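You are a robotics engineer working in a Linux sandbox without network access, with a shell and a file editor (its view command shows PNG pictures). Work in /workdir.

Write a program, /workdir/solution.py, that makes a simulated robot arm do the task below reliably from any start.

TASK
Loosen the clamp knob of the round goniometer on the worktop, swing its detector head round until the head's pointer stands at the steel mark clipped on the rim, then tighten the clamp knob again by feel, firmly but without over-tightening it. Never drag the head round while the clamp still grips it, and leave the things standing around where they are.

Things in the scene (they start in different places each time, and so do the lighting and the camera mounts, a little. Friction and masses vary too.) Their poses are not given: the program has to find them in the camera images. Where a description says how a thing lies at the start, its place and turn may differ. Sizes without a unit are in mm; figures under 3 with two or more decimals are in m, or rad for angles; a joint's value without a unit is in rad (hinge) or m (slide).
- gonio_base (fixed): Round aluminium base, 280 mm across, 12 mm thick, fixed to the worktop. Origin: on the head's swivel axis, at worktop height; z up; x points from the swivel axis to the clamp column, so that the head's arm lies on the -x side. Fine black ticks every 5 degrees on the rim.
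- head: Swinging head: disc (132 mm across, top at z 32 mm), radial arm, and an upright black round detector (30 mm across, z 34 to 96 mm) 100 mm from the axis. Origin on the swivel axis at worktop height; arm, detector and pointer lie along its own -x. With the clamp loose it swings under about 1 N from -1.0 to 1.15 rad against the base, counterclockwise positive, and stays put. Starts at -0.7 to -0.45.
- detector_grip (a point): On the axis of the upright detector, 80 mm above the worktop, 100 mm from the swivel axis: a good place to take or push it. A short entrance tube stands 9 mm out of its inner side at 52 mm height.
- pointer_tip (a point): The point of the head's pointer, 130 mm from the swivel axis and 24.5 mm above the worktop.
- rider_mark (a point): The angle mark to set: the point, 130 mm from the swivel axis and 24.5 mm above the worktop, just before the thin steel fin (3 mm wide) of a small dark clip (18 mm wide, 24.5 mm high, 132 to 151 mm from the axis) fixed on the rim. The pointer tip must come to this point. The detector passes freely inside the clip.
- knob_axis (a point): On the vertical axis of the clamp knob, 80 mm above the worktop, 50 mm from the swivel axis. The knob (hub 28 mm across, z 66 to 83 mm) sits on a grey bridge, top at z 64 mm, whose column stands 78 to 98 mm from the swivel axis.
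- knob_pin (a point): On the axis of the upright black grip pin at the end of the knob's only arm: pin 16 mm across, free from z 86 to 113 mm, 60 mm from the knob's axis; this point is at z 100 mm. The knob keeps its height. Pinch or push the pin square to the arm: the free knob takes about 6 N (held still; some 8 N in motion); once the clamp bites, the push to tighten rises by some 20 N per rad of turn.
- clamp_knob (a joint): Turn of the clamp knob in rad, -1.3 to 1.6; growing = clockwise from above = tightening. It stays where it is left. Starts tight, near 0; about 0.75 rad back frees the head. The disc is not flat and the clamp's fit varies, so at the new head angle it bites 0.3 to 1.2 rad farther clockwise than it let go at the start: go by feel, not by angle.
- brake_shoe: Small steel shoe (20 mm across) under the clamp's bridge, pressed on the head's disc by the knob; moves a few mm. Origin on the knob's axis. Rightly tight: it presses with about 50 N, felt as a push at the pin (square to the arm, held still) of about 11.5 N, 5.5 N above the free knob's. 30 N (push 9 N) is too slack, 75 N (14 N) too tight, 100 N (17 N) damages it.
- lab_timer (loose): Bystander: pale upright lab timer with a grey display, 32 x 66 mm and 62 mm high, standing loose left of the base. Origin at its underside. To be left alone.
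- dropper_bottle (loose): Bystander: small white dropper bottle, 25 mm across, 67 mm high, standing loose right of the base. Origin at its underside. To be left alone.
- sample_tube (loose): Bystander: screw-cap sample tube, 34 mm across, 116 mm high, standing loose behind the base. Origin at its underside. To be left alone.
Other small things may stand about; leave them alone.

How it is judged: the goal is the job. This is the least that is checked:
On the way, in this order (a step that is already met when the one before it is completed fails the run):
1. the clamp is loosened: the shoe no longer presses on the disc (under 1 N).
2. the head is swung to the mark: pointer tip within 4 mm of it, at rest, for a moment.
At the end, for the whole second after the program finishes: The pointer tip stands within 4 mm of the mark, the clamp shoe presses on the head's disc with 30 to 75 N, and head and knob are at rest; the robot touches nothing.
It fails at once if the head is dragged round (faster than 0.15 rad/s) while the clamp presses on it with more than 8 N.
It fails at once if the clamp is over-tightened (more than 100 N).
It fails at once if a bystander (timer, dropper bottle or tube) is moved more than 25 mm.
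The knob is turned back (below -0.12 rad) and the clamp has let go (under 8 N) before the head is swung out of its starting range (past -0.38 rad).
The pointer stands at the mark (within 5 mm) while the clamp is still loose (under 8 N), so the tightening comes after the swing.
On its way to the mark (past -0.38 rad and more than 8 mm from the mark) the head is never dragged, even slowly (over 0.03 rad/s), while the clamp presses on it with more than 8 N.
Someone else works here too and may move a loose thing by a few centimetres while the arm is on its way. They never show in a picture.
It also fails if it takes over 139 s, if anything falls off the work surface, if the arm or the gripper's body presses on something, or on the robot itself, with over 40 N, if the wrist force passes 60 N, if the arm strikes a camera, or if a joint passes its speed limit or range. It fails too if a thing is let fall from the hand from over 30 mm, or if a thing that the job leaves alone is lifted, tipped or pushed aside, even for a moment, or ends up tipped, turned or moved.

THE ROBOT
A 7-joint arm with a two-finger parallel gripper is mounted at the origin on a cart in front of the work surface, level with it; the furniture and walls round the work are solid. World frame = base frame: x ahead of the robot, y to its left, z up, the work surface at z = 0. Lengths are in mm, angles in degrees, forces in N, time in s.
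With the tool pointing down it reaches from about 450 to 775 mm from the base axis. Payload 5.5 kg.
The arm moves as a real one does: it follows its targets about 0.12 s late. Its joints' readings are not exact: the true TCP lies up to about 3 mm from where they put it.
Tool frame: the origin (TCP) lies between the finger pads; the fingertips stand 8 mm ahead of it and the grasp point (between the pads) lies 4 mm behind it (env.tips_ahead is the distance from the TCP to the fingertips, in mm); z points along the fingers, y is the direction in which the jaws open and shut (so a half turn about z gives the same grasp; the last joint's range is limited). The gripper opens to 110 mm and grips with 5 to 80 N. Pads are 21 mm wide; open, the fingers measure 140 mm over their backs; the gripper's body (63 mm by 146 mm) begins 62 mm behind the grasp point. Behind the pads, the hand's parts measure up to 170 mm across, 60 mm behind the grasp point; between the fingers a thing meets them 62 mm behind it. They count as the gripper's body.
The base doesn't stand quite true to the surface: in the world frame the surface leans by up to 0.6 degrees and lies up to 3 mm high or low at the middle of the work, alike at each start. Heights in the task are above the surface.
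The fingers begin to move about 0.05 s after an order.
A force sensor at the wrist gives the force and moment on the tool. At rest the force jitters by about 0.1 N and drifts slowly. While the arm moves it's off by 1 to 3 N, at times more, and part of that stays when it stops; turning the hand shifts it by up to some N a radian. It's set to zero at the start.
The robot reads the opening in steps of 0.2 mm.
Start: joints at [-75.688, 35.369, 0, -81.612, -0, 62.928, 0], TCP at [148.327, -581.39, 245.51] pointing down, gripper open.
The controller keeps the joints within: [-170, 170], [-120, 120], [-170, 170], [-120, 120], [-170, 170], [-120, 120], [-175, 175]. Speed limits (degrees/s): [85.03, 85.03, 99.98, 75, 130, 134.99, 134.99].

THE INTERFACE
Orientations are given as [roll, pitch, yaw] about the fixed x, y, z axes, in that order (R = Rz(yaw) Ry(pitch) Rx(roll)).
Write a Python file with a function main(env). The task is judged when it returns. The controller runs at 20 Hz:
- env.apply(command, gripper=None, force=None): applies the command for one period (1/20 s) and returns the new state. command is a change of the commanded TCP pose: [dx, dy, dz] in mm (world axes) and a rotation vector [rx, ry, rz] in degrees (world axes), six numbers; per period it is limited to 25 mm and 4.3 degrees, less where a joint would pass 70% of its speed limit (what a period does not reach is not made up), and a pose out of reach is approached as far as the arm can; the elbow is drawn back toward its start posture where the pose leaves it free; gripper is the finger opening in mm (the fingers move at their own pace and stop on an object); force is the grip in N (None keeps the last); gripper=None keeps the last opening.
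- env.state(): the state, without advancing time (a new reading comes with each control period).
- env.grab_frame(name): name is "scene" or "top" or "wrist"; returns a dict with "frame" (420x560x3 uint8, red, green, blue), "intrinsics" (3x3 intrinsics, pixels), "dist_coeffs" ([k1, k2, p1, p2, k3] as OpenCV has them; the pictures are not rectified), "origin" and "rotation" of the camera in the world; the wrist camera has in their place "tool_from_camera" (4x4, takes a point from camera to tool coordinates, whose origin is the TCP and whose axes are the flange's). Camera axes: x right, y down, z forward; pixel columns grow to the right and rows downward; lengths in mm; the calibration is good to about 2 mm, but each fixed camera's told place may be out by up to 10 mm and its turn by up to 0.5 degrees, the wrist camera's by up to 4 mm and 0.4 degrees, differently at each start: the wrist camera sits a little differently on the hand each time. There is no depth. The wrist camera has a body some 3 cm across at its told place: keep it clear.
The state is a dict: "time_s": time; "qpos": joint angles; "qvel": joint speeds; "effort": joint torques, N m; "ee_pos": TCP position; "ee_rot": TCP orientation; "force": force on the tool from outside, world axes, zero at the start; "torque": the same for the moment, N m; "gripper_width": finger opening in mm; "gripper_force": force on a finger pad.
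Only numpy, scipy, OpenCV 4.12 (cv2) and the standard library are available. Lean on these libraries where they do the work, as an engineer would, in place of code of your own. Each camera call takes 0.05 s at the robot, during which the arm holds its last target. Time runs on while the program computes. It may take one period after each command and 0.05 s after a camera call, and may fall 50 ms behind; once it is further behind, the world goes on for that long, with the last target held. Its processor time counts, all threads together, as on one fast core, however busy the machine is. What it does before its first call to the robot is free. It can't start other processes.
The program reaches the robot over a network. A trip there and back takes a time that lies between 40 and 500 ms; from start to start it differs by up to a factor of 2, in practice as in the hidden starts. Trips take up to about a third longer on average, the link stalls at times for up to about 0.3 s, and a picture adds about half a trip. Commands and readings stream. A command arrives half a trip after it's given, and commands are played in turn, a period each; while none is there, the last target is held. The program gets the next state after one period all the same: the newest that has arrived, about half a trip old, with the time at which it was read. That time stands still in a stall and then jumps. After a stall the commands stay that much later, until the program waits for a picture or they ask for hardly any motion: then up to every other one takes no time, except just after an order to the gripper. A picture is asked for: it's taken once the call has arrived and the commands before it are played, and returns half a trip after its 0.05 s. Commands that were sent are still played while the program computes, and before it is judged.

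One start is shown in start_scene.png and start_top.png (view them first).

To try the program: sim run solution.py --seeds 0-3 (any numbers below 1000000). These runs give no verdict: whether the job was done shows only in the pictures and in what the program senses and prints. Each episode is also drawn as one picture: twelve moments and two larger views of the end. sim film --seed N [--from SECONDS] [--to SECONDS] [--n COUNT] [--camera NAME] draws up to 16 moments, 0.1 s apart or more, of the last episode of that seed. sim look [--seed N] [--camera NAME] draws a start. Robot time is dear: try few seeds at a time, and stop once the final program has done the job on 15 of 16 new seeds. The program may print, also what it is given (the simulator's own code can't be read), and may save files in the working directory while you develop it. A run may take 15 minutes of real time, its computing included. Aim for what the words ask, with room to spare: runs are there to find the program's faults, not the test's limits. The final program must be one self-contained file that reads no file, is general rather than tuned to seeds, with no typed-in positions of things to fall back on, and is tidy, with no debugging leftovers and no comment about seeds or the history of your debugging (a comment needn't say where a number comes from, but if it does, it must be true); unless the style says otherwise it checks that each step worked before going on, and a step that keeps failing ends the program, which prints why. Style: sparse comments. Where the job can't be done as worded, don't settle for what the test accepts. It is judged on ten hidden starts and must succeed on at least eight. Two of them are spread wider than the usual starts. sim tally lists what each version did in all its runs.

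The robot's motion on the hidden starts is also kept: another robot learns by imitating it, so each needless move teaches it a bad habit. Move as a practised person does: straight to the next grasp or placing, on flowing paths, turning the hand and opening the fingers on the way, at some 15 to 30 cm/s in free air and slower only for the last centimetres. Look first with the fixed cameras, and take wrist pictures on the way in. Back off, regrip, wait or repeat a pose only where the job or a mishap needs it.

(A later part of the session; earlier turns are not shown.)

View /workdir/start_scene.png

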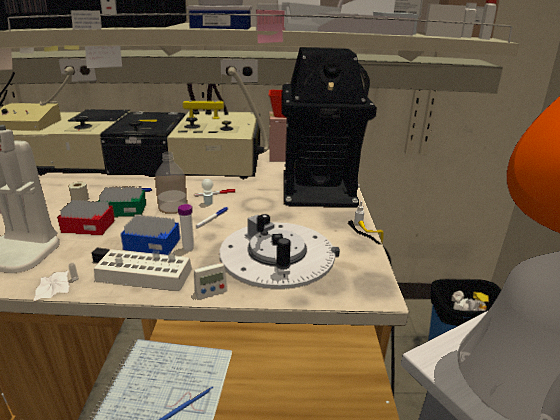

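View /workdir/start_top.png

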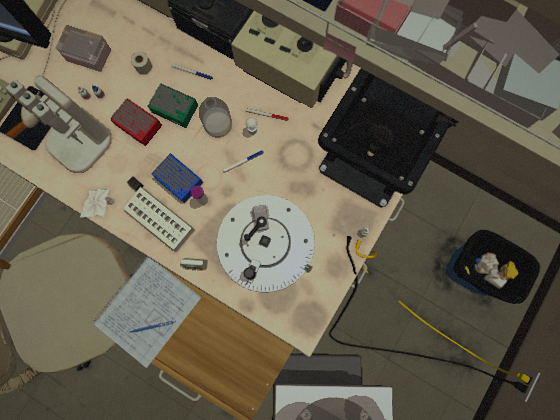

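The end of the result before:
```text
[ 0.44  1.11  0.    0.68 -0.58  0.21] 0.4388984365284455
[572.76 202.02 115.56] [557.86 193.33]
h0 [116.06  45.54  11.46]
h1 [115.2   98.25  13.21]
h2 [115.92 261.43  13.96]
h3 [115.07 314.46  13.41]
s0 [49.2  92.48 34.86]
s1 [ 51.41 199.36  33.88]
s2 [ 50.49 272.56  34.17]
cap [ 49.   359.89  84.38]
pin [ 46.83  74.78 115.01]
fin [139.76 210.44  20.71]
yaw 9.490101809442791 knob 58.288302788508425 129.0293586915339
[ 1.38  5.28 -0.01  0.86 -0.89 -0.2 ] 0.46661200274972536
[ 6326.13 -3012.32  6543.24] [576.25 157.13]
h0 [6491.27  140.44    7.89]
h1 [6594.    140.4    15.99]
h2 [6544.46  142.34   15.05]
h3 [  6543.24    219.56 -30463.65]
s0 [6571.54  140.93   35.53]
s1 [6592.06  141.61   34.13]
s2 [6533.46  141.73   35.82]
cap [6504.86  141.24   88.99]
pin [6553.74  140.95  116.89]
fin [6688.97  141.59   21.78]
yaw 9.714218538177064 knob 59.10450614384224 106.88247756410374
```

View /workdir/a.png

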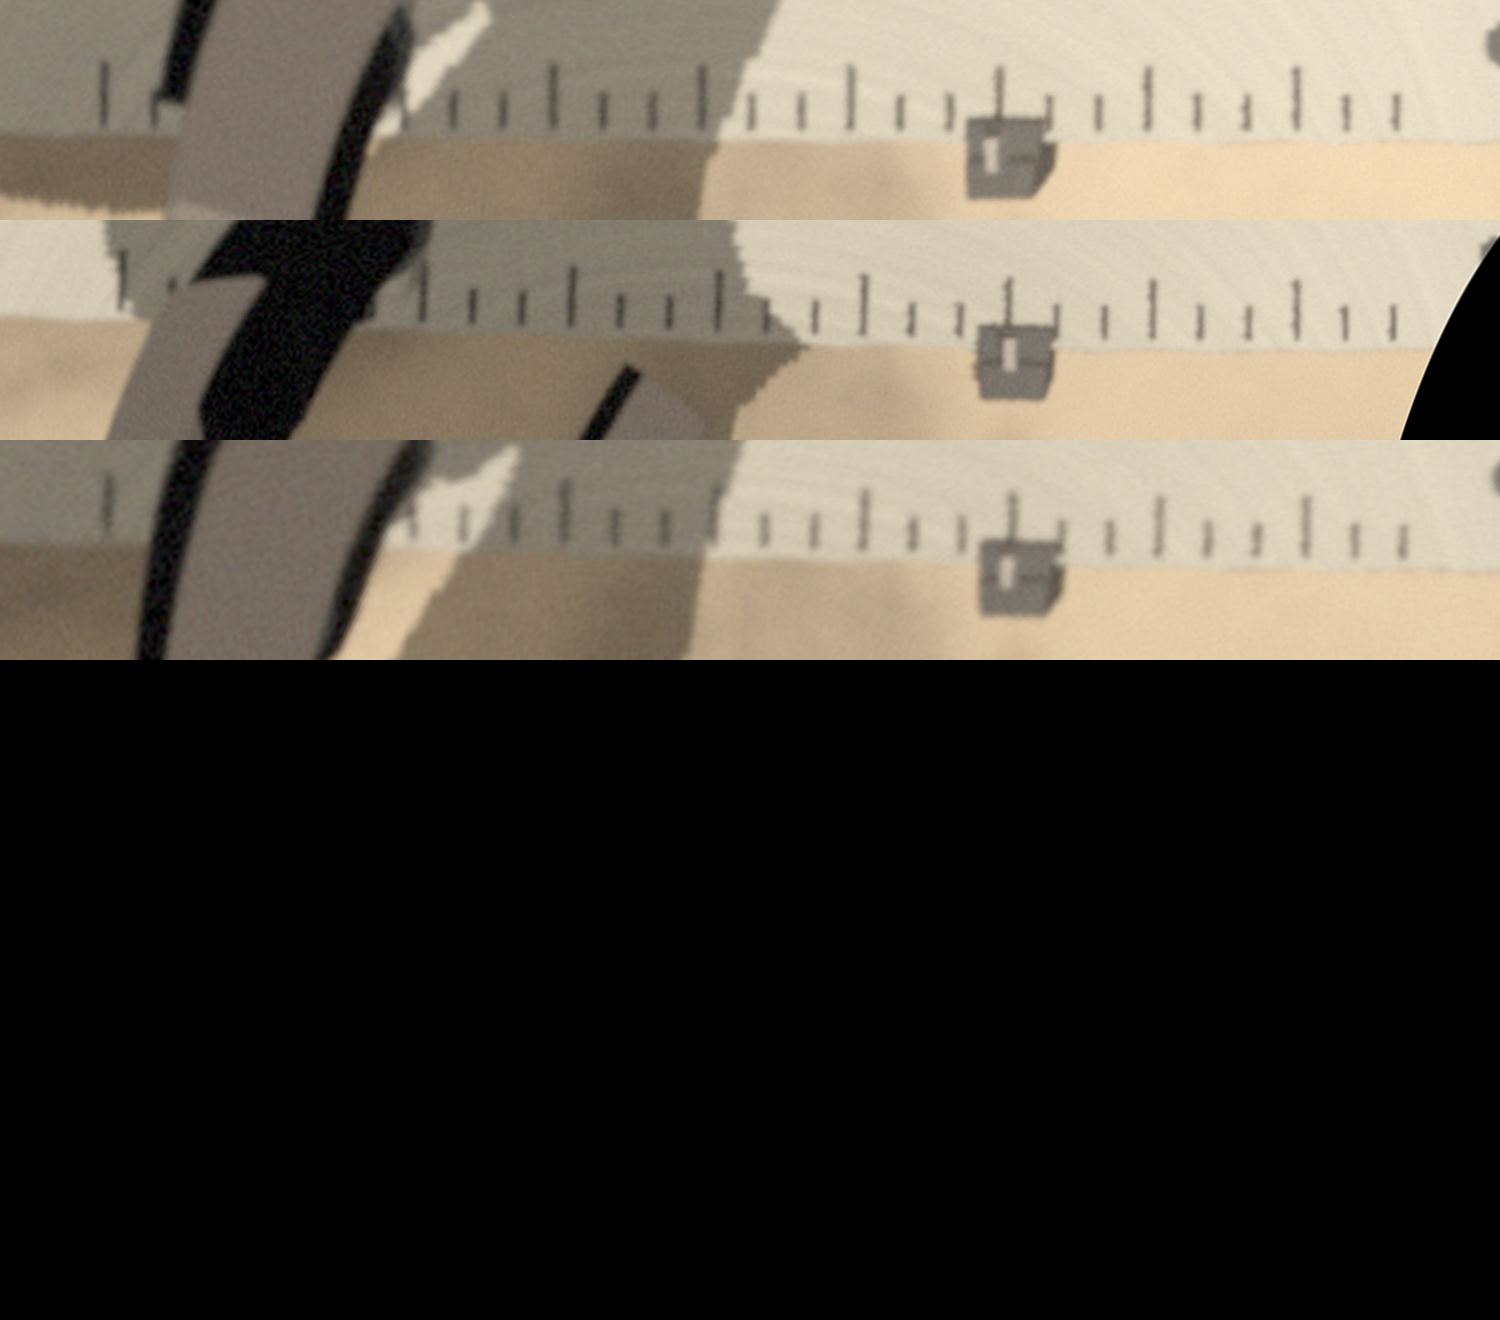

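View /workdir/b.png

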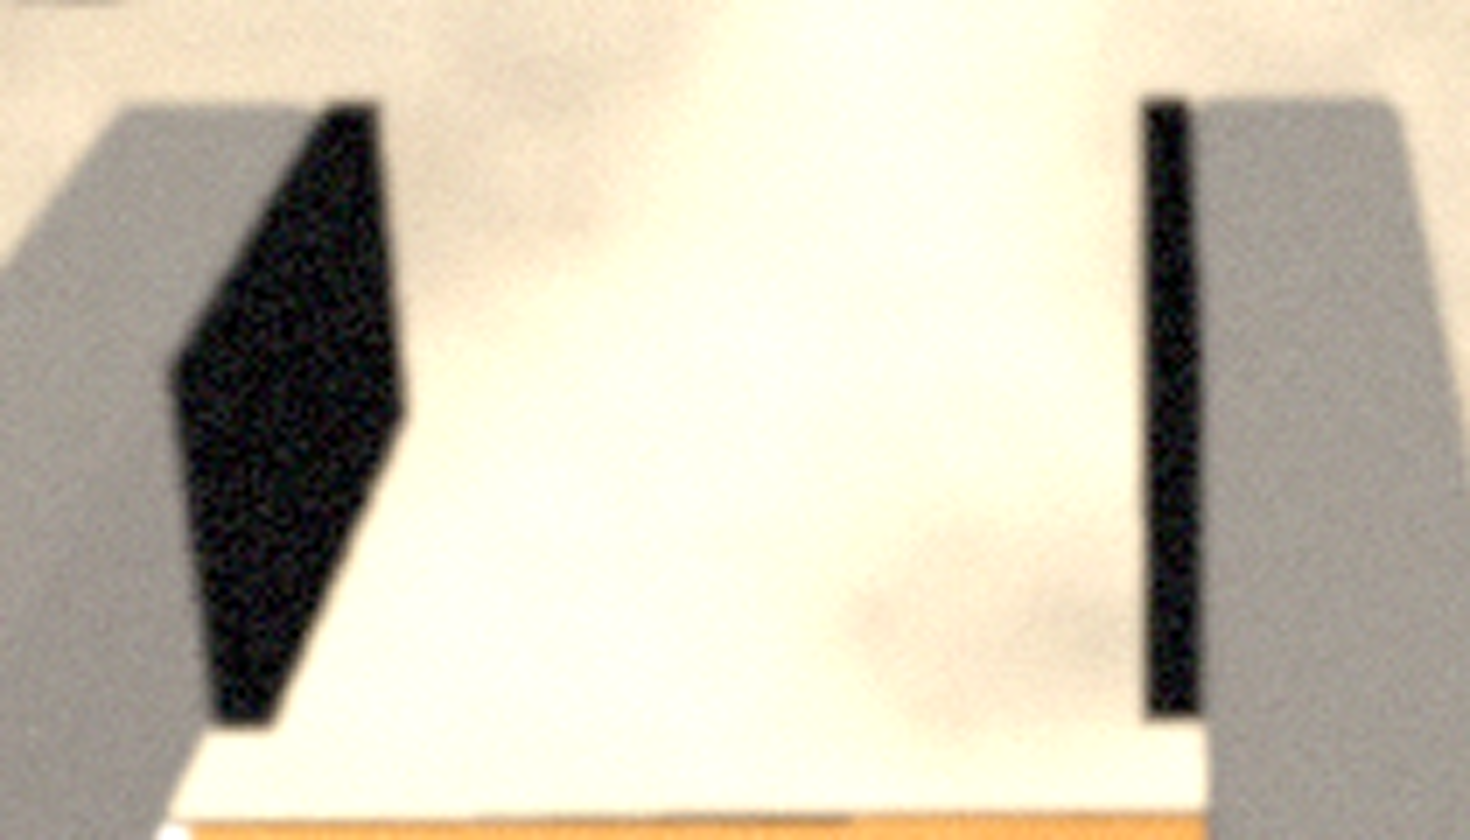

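```bash
cd /workdir; cat > vision.py <<'E'
"""Loosen the goniometer's clamp, swing its head to the mark, and tighten the clamp by feel.

Lengths are in mm and angles in rad. A hand pose is [x, y, z, yaw], fingers pointing down.
"""
import cv2
import numpy as np
from scipy.ndimage import gaussian_filter1d, map_coordinates
from scipy.optimize import least_squares
from scipy.spatial.transform import Rotation

cv2.setNumThreads(1)

# The goniometer, in the frame of its base.
PLATE_Z, DISC_Z, MARK_Z = 12.0, 32.0, 24.5
KNOB_AXIS = np.array([50.0, 0.0, 0.0])
PIN_RADIUS, DETECTOR_RADIUS, POINTER_RADIUS = 60.0, 100.0, 130.0
HOLE_RADIUS, HOLE_ANGLES = 115.5, np.radians([45.5, 98.5, -98.5, -45.5])
SCREW_RADIUS, SCREW_ANGLES = 50.0, np.radians([-55.0, 50.0, 125.0])
TICK_ANGLES = np.radians(np.arange(120, 251, 5))
PAD_THICKNESS, PAD_TOP = 2.5, -16.0

# Entries of the goniometer's state. HEAD and KNOB are the directions of their arms on the base.
X, Y, Z, YAW, LEAN_X, LEAN_Y, HEAD, KNOB = range(8)


class Failure(Exception):
    pass


def polar(radius, angle, z=0.0):
    return np.stack(np.broadcast_arrays(radius * np.cos(angle), radius * np.sin(angle), z), -1)


def wrap(angle):
    return (angle + np.pi) % (2 * np.pi) - np.pi


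def turned(points, angle):
    c, s = np.cos(angle), np.sin(angle)
    return points @ np.array([[c, s, 0], [-s, c, 0], [0, 0, 1]])


def box(xs, ys, zs):
    return np.array([[x, y, z] for x in xs for y in ys for z in zs], float)


def cylinder(centre, diameter, heights, sides=24):
    angles = np.linspace(0, 2 * np.pi, sides, endpoint=False)
    return np.vstack([centre + polar(diameter / 2, angles, z) for z in heights])


def rpy_matrix(rpy):
    return Rotation.from_euler("xyz", rpy, degrees=True).as_matrix()


def to_world(gonio, points):
    lean = Rotation.from_rotvec([gonio[LEAN_X], gonio[LEAN_Y], 0]).as_matrix()
    return turned(points, gonio[YAW]) @ lean.T + gonio[:3]


def pads(width):
    return [box((-10.5, 10.5), (s * width / 2, s * (width / 2 + PAD_THICKNESS)), (PAD_TOP, 8))
            for s in (-1, 1)]


class View:
    """A picture with its camera's pose in the world."""

    def __init__(self, shot, origin, axes):
        self.grey = cv2.cvtColor(shot["frame"], cv2.COLOR_RGB2GRAY).astype(np.float32)
        self.log = np.log(cv2.GaussianBlur(self.grey, (0, 0), 0.7) + 12)
        self.hand = np.zeros(self.grey.shape, np.uint8)
        self.matrix, self.k1 = np.asarray(shot["intrinsics"]), shot["dist_coeffs"][0]
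        self.origin, self.axes = np.asarray(origin), axes

    def project(self, points):
        p = (points - self.origin) @ self.axes
        p = p[..., :2] / p[..., 2:]
        p = p * (1 + self.k1 * (p ** 2).sum(-1, keepdims=True))
        return p * np.diag(self.matrix)[:2] + self.matrix[:2, 2]

    def sample(self, image, pixels, outside=0.0):
        return map_coordinates(image, [pixels[..., 1], pixels[..., 0]], order=1, cval=outside)

    def shade(self, points):
        """Log brightness at world points; NaN where the picture doesn't show them."""
        pixels = self.project(points)
        return np.where(self.sample(self.hand, pixels, 1) > 0, np.nan, self.sample(self.log, pixels))


def fixed_view(shot):
    return View(shot, shot["origin"], rpy_matrix(shot["rotation"]))


def tool_view(shot, mount_shift):
    mount = np.asarray(shot["tool_from_camera"])
    return View(shot, mount[:3, 3] + mount_shift, mount[:3, :3])


def wrist_view(shot, state, mount_shift):
    view = tool_view(shot, mount_shift)
    half = state["gripper_width"] / 2
    parts = [box((-12, 12), (s * (half - 1), s * (half + 17)), (-66, 9)) for s in (-1, 1)]
    for part in parts + [box((-33, 33), (-85, 85), (-66,))]:
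        cv2.fillConvexPoly(view.hand, cv2.convexHull(view.project(part).astype(np.int32)), 1)
    tool = rpy_matrix(state["ee_rot"])
    view.origin, view.axes = state["ee_pos"] + tool @ view.origin, tool @ view.axes
    return view


def outline_samples(view, pixels, sizes):
    """Visible points on the outlines of convex solids, as blends of two of their corners."""
    covered = view.hand.copy()
    rows = []
    for solid, (first, size) in enumerate(zip(np.cumsum(sizes) - sizes, sizes)):
        corners = pixels[first:first + size].astype(np.float32)
        hull = first + cv2.convexHull(corners, returnPoints=False)[:, 0]
        cv2.fillConvexPoly(covered, np.round(pixels[hull]).astype(np.int32), 1)
        following = np.roll(hull, -1)
        lengths = np.linalg.norm(pixels[following] - pixels[hull], axis=1)
        for a, b, length in zip(hull, following, lengths):
            count = int(length / 3) if size == 4 else int(length / 3) + 1
            rows += [(solid, a, b, (k + 0.5) / count) for k in range(count)]
    rows = np.array(rows)
    (solid, a, b), blend = rows[:, :3].astype(int).T, rows[:, 3:]
    side = pixels[b] - pixels[a]
    normal = side[:, ::-1] * [1, -1] / np.linalg.norm(side, axis=1, keepdims=True)
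    point = pixels[a] + blend * side
    free = view.sample(covered, point + 3 * normal, 1) + view.sample(view.hand, point - 2 * normal, 1) == 0
    return [v[free] for v in (solid, a, b, blend, point, normal)]


def fit_outlines(view, solids, guess, spread, reaches):
    """Fit the parameters of dark convex solids to the picture's edges.

    Returns the parameters and, for each solid, the number of outline points found on an edge.
    """
    sizes = np.array([len(s) for s in solids(guess)])
    step = np.zeros(len(guess))

    def corners(u):
        return view.project(np.vstack(solids(guess + u * spread)))

    for reach in reaches:
        solid, a, b, blend, point, normal = outline_samples(view, corners(step), sizes)
        offsets = np.arange(-reach - 2, reach + 2.1, 0.25)
        scan = point[:, None] + offsets[:, None] * normal[:, None]
        contrast = 4 * np.gradient(view.sample(view.log, scan), axis=1)
        slope = gaussian_filter1d(view.sample(view.grey, scan), 3, axis=1, order=1)
        rough = 8 + contrast[:, 8:-8].argmax(1)
        rows = np.arange(len(rough))
        near = np.abs(np.arange(len(offsets)) - rough[:, None]) <= 5
        edge = point + offsets[np.where(near, slope, -np.inf).argmax(1), None] * normal
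        weight = contrast[rows, rough] > 0.05

        def misses(u):
            p = corners(u)
            return ((p[a] + blend * (p[b] - p[a]) - edge) * normal).sum(1)

        scale = reach / 4
        step = least_squares(lambda u: np.r_[weight * misses(u) / scale, 0.5 * u], step,
                             loss="cauchy", max_nfev=8).x
    on_edge = weight & (np.abs(misses(step)) < 1.5)
    return guess + step * spread, np.bincount(solid[on_edge], minlength=len(sizes))


def calibrate_mount(shot, width):
    """How far the wrist camera sits from its told place, from where it sees the finger pads."""
    view = tool_view(shot, np.zeros(3))
    shift, hits = fit_outlines(view, lambda d: [p - d for p in pads(width)],
                               np.zeros(3), np.full(3, 4.0), (16, 8, 3))
    if hits.min() < 25 or np.abs(shift).max() > 8:
        raise Failure("the wrist camera does not show the finger pads where they should be")
    return shift


HOLES = [cylinder(polar(HOLE_RADIUS, a), 12.5, [PLATE_Z], 16) for a in HOLE_ANGLES]
TICKS = [turned(box((130, 138), (-0.9, 0.9), (PLATE_Z,)), a) for a in TICK_ANGLES]
HEAD_PARTS = [cylinder(polar(DETECTOR_RADIUS, 0), 30, (34, 96))] + [
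    cylinder(polar(SCREW_RADIUS, a), 6.5, [DISC_Z], 12) for a in SCREW_ANGLES]
KNOB_PARTS = [cylinder(polar(PIN_RADIUS, 0), 16, (86, 113)), cylinder(np.zeros(3), 28, (66, 83)),
              box((0, PIN_RADIUS), (-6.5, 6.5), (74, 83))]


def gonio_solids(gonio):
    parts = ([turned(p, gonio[HEAD]) for p in HEAD_PARTS]
             + [KNOB_AXIS + turned(p, gonio[KNOB]) for p in KNOB_PARTS] + HOLES + TICKS)
    return np.split(to_world(gonio, np.vstack(parts)), np.cumsum([len(p) for p in parts[:-1]]))


def search_base(view, centre, reach, yaws, cell):
    """Coarse pose of the base, from its four holes, its centre block and the knob's hub."""
    margin = int(HOLE_RADIUS / cell) + 2
    count = int(reach / cell)
    axis = cell * np.arange(-count - margin, count + margin + 1)
    x, y = np.meshgrid(centre[0] + axis, centre[1] + axis, indexing="ij")

    def dark_spots(z, diameter, enough):
        flat = view.shade(np.stack([x, y, np.full_like(x, z)], -1)).astype(np.float32)
        size = int(1.7 * diameter / cell) | 1
        kernel = cv2.getStructuringElement(cv2.MORPH_ELLIPSE, (size, size))
        spots = cv2.morphologyEx(np.nan_to_num(flat, nan=np.nanmedian(flat)), cv2.MORPH_BLACKHAT, kernel)
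        return cv2.GaussianBlur(np.minimum(spots / enough, 1), (0, 0), diameter / 4 / cell)

    def window(spots, offset):
        i, j = margin + np.round(offset[:2] / cell).astype(int)
        return spots[i:i + 2 * count + 1, j:j + 2 * count + 1]

    holes, block, hub = dark_spots(PLATE_Z, 12, 0.5), dark_spots(45, 28, 0.8), dark_spots(78, 28, 0.8)
    scores = np.array([window(block, np.zeros(2)) + window(hub, turned(KNOB_AXIS, yaw))
                       + sum(window(holes, h) for h in polar(HOLE_RADIUS, HOLE_ANGLES + yaw))
                       for yaw in yaws])
    k, i, j = np.unravel_index(scores.argmax(), scores.shape)
    gonio = np.zeros(8)
    gonio[[X, Y, YAW]] = x[i + margin, 0], y[0, j + margin], yaws[k]
    return gonio, scores.max()


def darkest_direction(view, gonio, pivot, points, angles):
    shade = view.shade(to_world(gonio, np.array([pivot + turned(points, a) for a in angles])))
    shade = np.where(np.isnan(shade), np.nanmedian(shade), shade).mean(1)
    return angles[gaussian_filter1d(shade, 2).argmin()]


def search_arms(view, gonio):
    detector = cylinder(polar(DETECTOR_RADIUS, 0), 22, (45, 60, 75, 90), 8)
    lever = np.vstack([box(np.arange(20, 60, 5), (-4, 0, 4), (80,)),
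                       cylinder(polar(PIN_RADIUS, 0), 10, (95, 110), 8)])
    gonio[HEAD] = darkest_direction(view, gonio, 0, detector, np.pi + np.arange(-1.0, 1.15, 0.02))
    gonio[KNOB] = darkest_direction(view, gonio, KNOB_AXIS, lever, np.arange(0.5, 3.6, 0.02))
    return gonio


def refine(view, gonio, spread, reaches):
    gonio, hits = fit_outlines(view, gonio_solids, gonio, spread, reaches)
    head, knob, base = np.split(hits, np.cumsum([len(HEAD_PARTS), len(KNOB_PARTS)]))
    return gonio, {"head": head.sum(), "knob": knob.sum(), "base": base.sum()}


def find_mark(view, gonio):
    """Direction of the mark on the base: the bright fin in the middle of the dark clip."""
    angles = np.pi + np.arange(-1.0, 1.25, 0.002)
    per_mm = 1 / (0.002 * 138)

    def band(radii):
        shade = view.shade(to_world(gonio, polar(np.array(radii)[:, None], angles, MARK_Z))).mean(0)
        return gaussian_filter1d(shade, 0.5 * per_mm)

    def beside(values, mm):
        return np.array([np.roll(values, s * round(mm * per_mm)) for s in (-1, 1)])

    inner, outer = band(np.arange(134.0, 140)), band(np.arange(143.0, 148))
    fin = inner - beside(inner, 4).max(0)
    body = beside(inner, 18).min(0) - beside(inner, 5).max(0)
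    tail = beside(outer, 18).min(0) - beside(outer, 4).max(0)
    score = np.nan_to_num(2 * fin + np.minimum(body, 0.5) + np.minimum(tail, 0.5), nan=-1)
    best = score.argmax()
    around = slice(max(best - 10, 0), best + 11)
    ridge = np.nan_to_num(inner[around] - beside(inner, 4)[:, best].max())
    ridge = np.maximum(ridge - ridge.max() / 2, 0)
    if score[best] < 0.4 or not ridge.any():
        return None
    return np.average(angles[around], weights=ridge)
E
cat > t1.py <<'E'
import pickle,glob,time
from vision import *
import vision as V
np.set_printoptions(suppress=True,precision=2,linewidth=170)
def show(g): return np.r_[g[:3],np.degrees(g[3:])]
def draw(view,sol,k=2):
    im=cv2.cvtColor(cv2.convertScaleAbs(cv2.resize(view.grey,None,fx=k,fy=k,interpolation=cv2.INTER_CUBIC),alpha=1.4),8)
    for s in sol: cv2.polylines(im,[cv2.convexHull((((view.project(s)+.5)*k-.5)*16).astype('i4'))],True,(0,0,255),1,cv2.LINE_AA,4)
    return im
if __name__=='__main__':
  for p in sorted(glob.glob('d/p_*.pkl')):
    o=pickle.load(open(p,'rb')); t=time.time()
    v=fixed_view(o['top']); g,sc=search_base(v,(600,100),330,np.radians(np.arange(-180,180,2)),3); g=search_arms(v,g)
    t1=time.time()-t
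    v=tool_view(o['wrist'],0)
    def sol(d):
        w=o['state']['gripper_width']
        return [box((-10.5-d[5],10.5+d[5]),(s*w/2,s*(w/2+d[3])),(d[4],8))-d[:3] for s in(-1,1)]
    d,h=fit_outlines(v,sol,np.array([0,0,0,2.5,-16,0]),np.array([4,4,4,1,1,.01]),(16,8,3,3))
    print(show(g),round(sc,2),round(t1,2),d,h)
  ims=[]
  for p in sorted(glob.glob('d/q_*.pkl')):
    o=pickle.load(open(p,'rb'))
    v=fixed_view(o['top']); g0,sc=search_base(v,(600,100),330,np.radians(np.arange(-180,180,2)),3); g0=search_arms(v,g0); print(show(g0))
    print([calibrate_mount(f,s['gripper_width']) for f,s,_ in o['w']])
    m=calibrate_mount(o['w'][0][0],o['w'][0][1]['gripper_width'])
    for i in (1,3,4,5):
        t=time.time()
        v=wrist_view(*o['w'][i][:2],m)
        g,sc=search_base(v,g0,35,g0[YAW]+np.radians(np.arange(-8,8.1,1)),1.5); g=search_arms(v,g)
        g1,h=refine(v,g,np.array([5,5,4,.05,.01,.01,.1,.1]),(6,3,2))
        mk=find_mark(v,g1)
        print(show(g),round(sc,2),show(g1),h,mk and np.degrees(mk),round(time.time()-t,2))
        if i in(1,5): ims.append(draw(v,gonio_solids(g1),1.6))
  cv2.imwrite('a.png',np.vstack([np.hstack(ims[:2]),np.hstack(ims[2:])]))
E
python3 t1.py
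```

View /workdir/a.png

```text
[597.   160.     0.   -16.     0.     0.   154.79 136.36] 4.86 0.09 [ -2.29   1.86   0.93   2.6  -18.38  -0.  ] [68 79]
[579.   130.     0.   -16.     0.     0.   149.06 129.49] 4.76 0.09 [ -2.87   1.15  -1.24   2.53 -18.59  -0.  ] [69 78]
[564.   178.     0.     4.     0.     0.   149.06 132.93] 4.83 0.07 [  0.25   0.71   1.2    2.55 -18.45  -0.01] [70 79]
[561.   211.     0.    10.     0.     0.   145.62 129.49] 4.75 0.07 [ -1.73  -2.09   0.11   2.63 -18.36  -0.02] [66 79]
[546.   166.     0.   -12.     0.     0.   147.91 130.63] 4.76 0.07 [  0.35   0.7   -3.73   2.6  -18.51  -0.01] [64 77]
[606.   217.     0.     8.     0.     0.   151.35 131.78] 4.77 0.07 [  2.78   1.52  -2.59   2.64 -18.41  -0.13] [67 77]
[579.   109.     0.     4.     0.     0.   144.48 131.78] 4.2 0.07 [ -0.1    1.84   2.38   2.55 -18.53  -0.02] [71 80]
[552.   205.     0.    12.     0.     0.   143.33 135.22] 4.84 0.07 [ -0.78  -0.8    0.02   2.49 -18.67  -0.01] [70 76]
[576.   199.     0.   -12.     0.     0.   145.62 134.07] 4.8 0.07 [ -0.28  -0.41   0.29   2.5  -18.59  -0.01] [67 79]
[579.   157.     0.    14.     0.     0.   142.18 129.49] 4.96 0.07 [ -0.12   2.19   0.19   2.71 -18.41  -0.02] [70 78]
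[546.    91.     0.   -18.     0.     0.   149.06 130.63] 4.41 0.07 [ -2.51  -1.88  -2.15   2.48 -18.45  -0.01] [65 78]
[582.   124.     0.   -26.     0.     0.   151.35 131.78] 4.83 0.07 [ -3.23   1.75  -2.13   2.51 -18.66  -0.01] [68 77]
[561.   211.     0.    10.     0.     0.   145.62 129.49]
[array([-1.62, -2.04,  2.65]), array([-1.67, -2.19,  2.24]), array([-1.68, -2.2 ,  2.19]), array([-1.68, -2.21,  2.26]), array([-1.69, -2.22,  2.12]), array([-1.77, -2.23,  2.29])]
[571.5  203.5    0.    10.     0.     0.   177.71 129.49] 4.61 [572.12 204.42  -1.84   9.58   0.27  -0.57 177.56 129.37] {'head': np.int64(15), 'knob': np.int64(68), 'base': np.int64(149)} 211.078847760012 0.07
[571.5  202.     0.    10.     0.     0.   181.15 131.78] 4.88 [571.89 202.11  -0.13   9.58   0.21  -0.66 183.12 128.22] {'head': np.int64(11), 'knob': np.int64(61), 'base': np.int64(198)} 211.08148347631644 0.08
[571.5  202.     0.     9.     0.     0.   157.08 130.63] 4.49 [571.67 202.56  -2.16   9.46   0.15  -0.82 158.17 129.1 ] {'head': np.int64(3), 'knob': np.int64(106), 'base': np.int64(155)} None 0.08
[562.5  200.5    0.     5.     0.     0.   155.94 122.61] 2.43 [564.33 198.9    3.47   5.85  -1.57   3.23 156.32 131.11] {'head': np.int64(25), 'knob': np.int64(60), 'base': np.int64(40)} None 0.08
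[597.   160.     0.   -16.     0.     0.   154.79 136.36]
[array([-2.18,  1.92,  3.37]), array([-1.92,  1.98,  3.29]), array([-1.95,  1.96,  3.22]), array([-1.92,  1.98,  3.2 ]), array([-1.89,  1.98,  3.38]), array([-1.85,  1.98,  3.27])]
[594.   164.5    0.   -17.     0.     0.   154.79 136.36] 4.39 [593.43 163.44  -2.13 -16.59   1.22  -0.77 152.75 132.73] {'head': np.int64(55), 'knob': np.int64(92), 'base': np.int64(155)} 180.13746729156048 0.08
[594.   161.5    0.   -16.     0.     0.   145.62 136.36] 4.1 [592.77 160.97  -1.24 -16.71   1.22  -0.88 143.83 132.63] {'head': np.int64(7), 'knob': np.int64(109), 'base': np.int64(184)} 180.15222384872365 0.08
[592.5  161.5    0.   -17.     0.     0.   188.02 135.22] 4.86 [592.32 161.1   -0.77 -16.55   1.14  -0.09 187.   133.32] {'head': np.int64(7), 'knob': np.int64(116), 'base': np.int64(195)} 180.155563374006 0.08
[594.   160.     0.   -17.     0.     0.   154.79 140.95] 2.49 [592.53 161.02  -0.84 -16.48   1.37  -0.24 153.04 133.61] {'head': np.int64(88), 'knob': np.int64(29), 'base': np.int64(172)} 180.13870918972424 0.07
```

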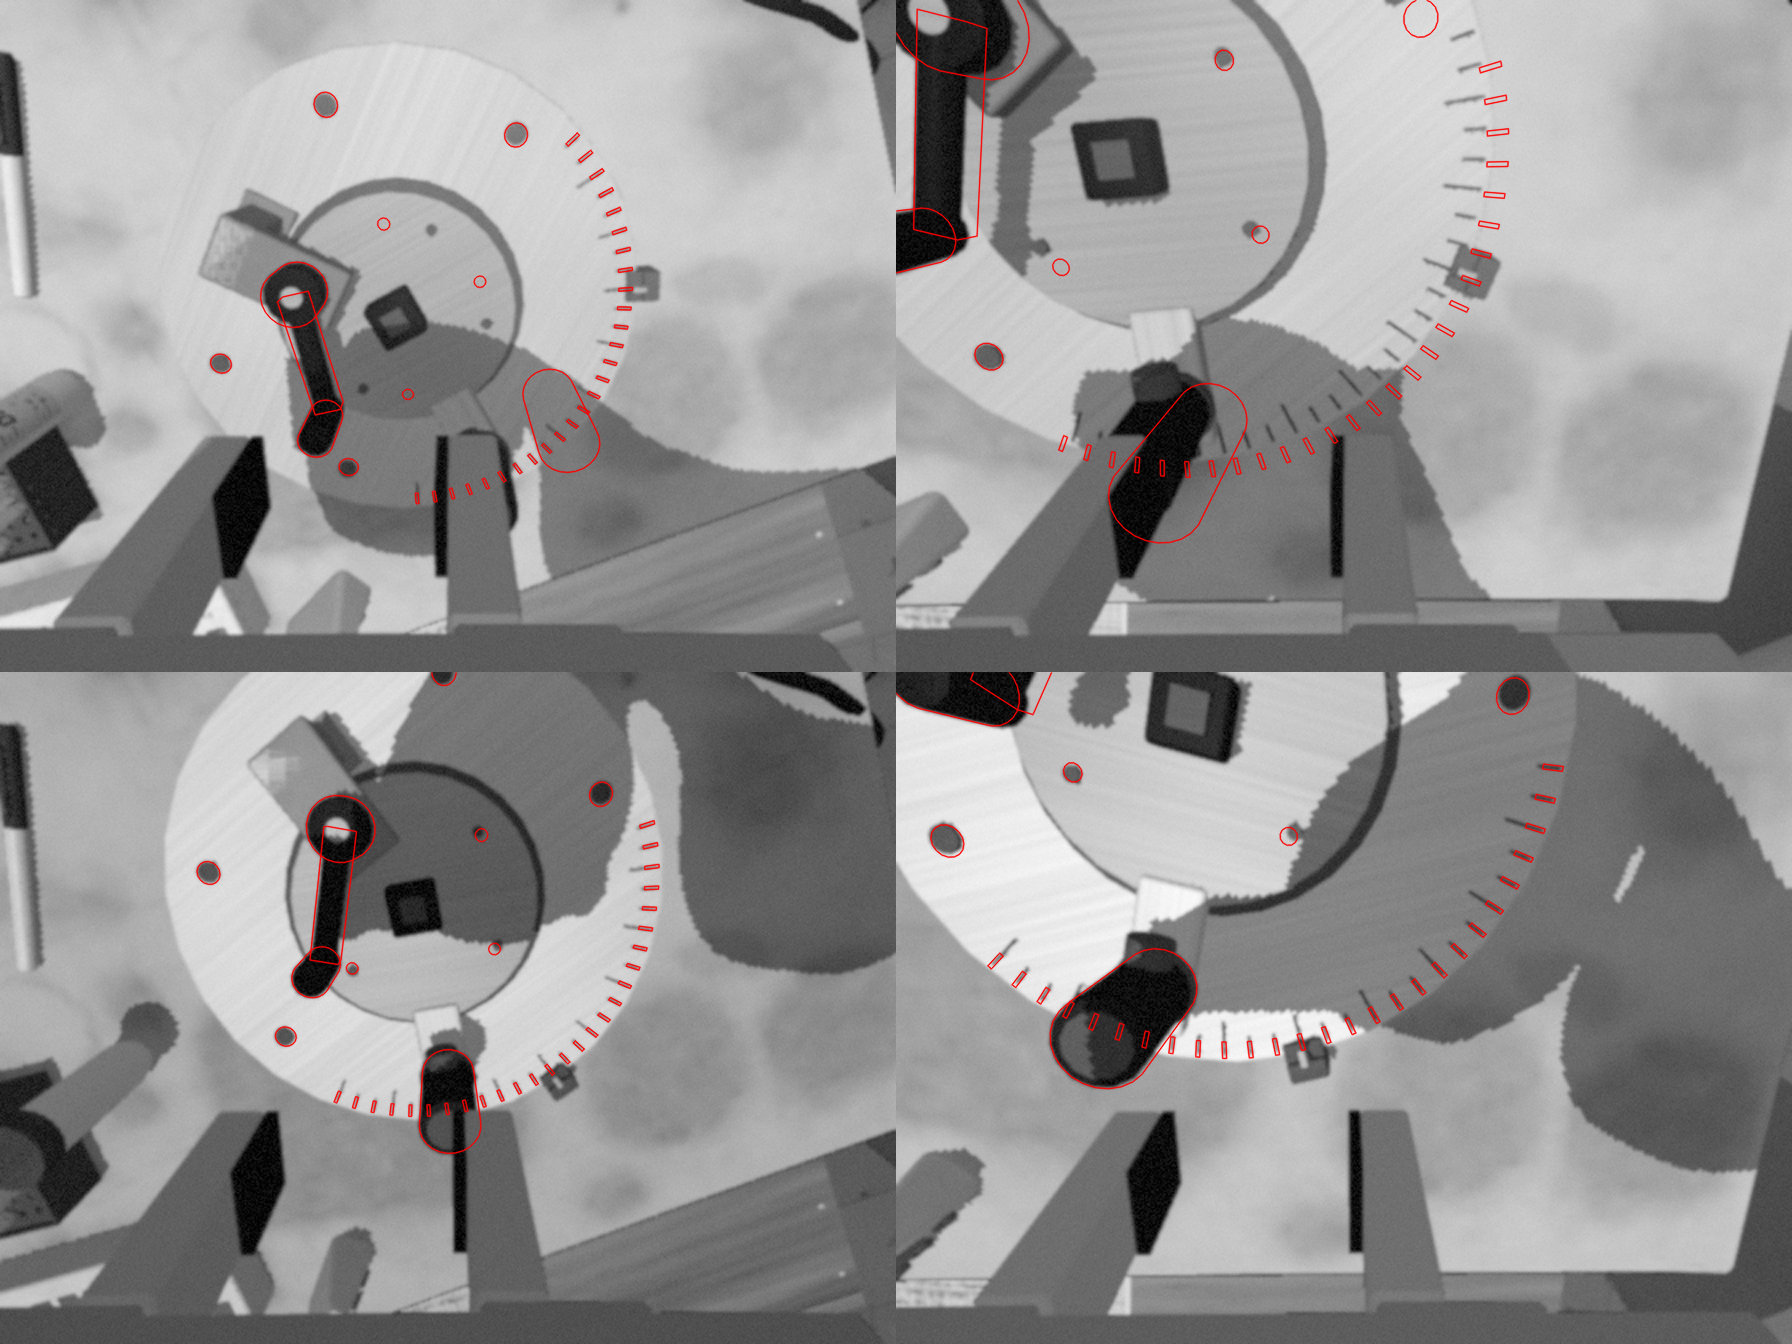

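```bash
cd /workdir; sed -i 's/PAD_TOP = 2.5, -16.0/PAD_TOP = 2.5, -18.5/' vision.py; cat > t2.py <<'E'
from t1 import *
G=[np.r_[572,203,-1,np.radians([9.55,0,0,146,129.2])],np.r_[592.7,161.3,-1,np.radians([-16.6,0,0,153,133])]]
names='hr ha0 ha1 hd sr sa0 sa1 sa2 sd armw armz0 armz1 hub det'.split()
q0=np.array([115.5,45.5,98.5,12.5,50,-54,52,127,6.5,6.5,74,83,28,30]); qs=np.array([2,1,1,1,2,3,3,3,1,2,4,4,.5,.5])
def sol(p):
    g=p[:8]; hr,a0,a1,hd,sr,s0,s1,s2,sd,aw,z0,z1,hub,det=p[8:]
    parts=[turned(x,g[HEAD]) for x in [cylinder(polar(100,0),det,(34,96))]+[cylinder(polar(sr,np.radians(a)),sd,[32.5],12) for a in(s0,s1,s2)]]
    parts+=[KNOB_AXIS+turned(x,g[KNOB]) for x in [cylinder(polar(60,0),16,(86,113)),cylinder(np.zeros(3),hub,(66,83)),box((0,60),(-aw,aw),(z0,z1))]]
    parts+=[cylinder(polar(hr,np.radians(a)),hd,[12.5],16) for a in(a0,a1,-a1,-a0)]+TICKS
    return [to_world(g,x) for x in parts]
print(names); ims=[]
for p,g in zip(sorted(glob.glob('d/q_*.pkl')),G):
    o=pickle.load(open(p,'rb')); m=calibrate_mount(o['w'][0][0],o['w'][0][1]['gripper_width'])
    for i in (1,3,4,5):
        v=wrist_view(*o['w'][i][:2],m)
        r,h=fit_outlines(v,sol,np.r_[g,q0],np.r_[3,3,3,.03,.01,.01,.05,.05,qs],(6,3,2,2))
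        print(show(r[:8]),r[8:],h[:11])
        if i in(4,5): ims.append(draw(v,sol(r),1.6))
cv2.imwrite('a.png',np.vstack([np.hstack(ims[:2]),np.hstack(ims[2:])]))
E
python3 t2.py
```

View /workdir/a.png

```text
['hr', 'ha0', 'ha1', 'hd', 'sr', 'sa0', 'sa1', 'sa2', 'sd', 'armw', 'armz0', 'armz1', 'hub', 'det']
[571.33 204.39   0.04   9.65   0.83  -0.03 146.29 128.63] [116.07  45.06  98.05  12.06  50.47 -54.88  52.91 127.28   6.09   8.56  88.97  89.07  26.56  30.  ] [ 0 12 12 12 27 41 30 16 16 16 16]
[571.27 201.78   2.45   9.59   0.91  -0.18 146.34 128.16] [115.4   45.    98.02  12.11  50.14 -54.92  52.83 127.44   6.31   7.67  82.82  70.54  25.84  30.  ] [ 0 12 12 12 14 50  9 24 16 32 32]
[570.77 202.28   0.4    9.6    0.5   -0.17 146.03 128.75] [116.26  45.16  98.06  12.22  50.78 -54.14  53.38 127.51   6.42   7.64  83.43  88.98  26.76  29.68] [13 12 12 12 54 60 16 32  6 32 32]
[571.82 202.14   0.54   9.57   0.61  -0.8  145.77 126.55] [116.64  45.5   98.07  12.57  50.73 -54.02  53.73 127.95   6.53   6.46  78.91  77.79  24.55  29.27] [38 10 12 22 19 28 65  0 32  2  0]
[593.11 163.71  -0.45 -16.46   1.17  -0.3  152.83 132.8 ] [116.04  44.99  98.06  11.74  50.46 -53.9   53.51 127.74   5.86   5.08  75.72  84.26  26.96  30.17] [41 12 12 12 37 46 42 16 16 16 11]
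[592.58 161.35   0.01 -16.53   0.97  -0.25 155.44 132.98] [116.32  45.11  98.07  11.99  50.58 -56.42  50.98 125.15   6.12   8.09  91.69  83.49  26.85  38.24] [27 12 12 12 47 63 42 32 13 32  0]
[591.86 161.31   0.33 -16.52   1.09  -0.03 152.54 132.58] [116.24  45.1   98.07  11.98  50.46 -53.45  53.59 128.02   6.17   5.76  73.7   79.92  27.48  31.11] [21  8 12 12 45 62 56 31 32 28 32]
[592.37 160.84   1.44 -16.51   1.06   0.06 153.06 133.67] [115.7   45.5   97.91  11.97  50.37 -54.45  53.7  127.     6.49   6.49  74.    78.25  28.    29.26] [84 18 10  0 25  0  1  0 32 27  0]
```

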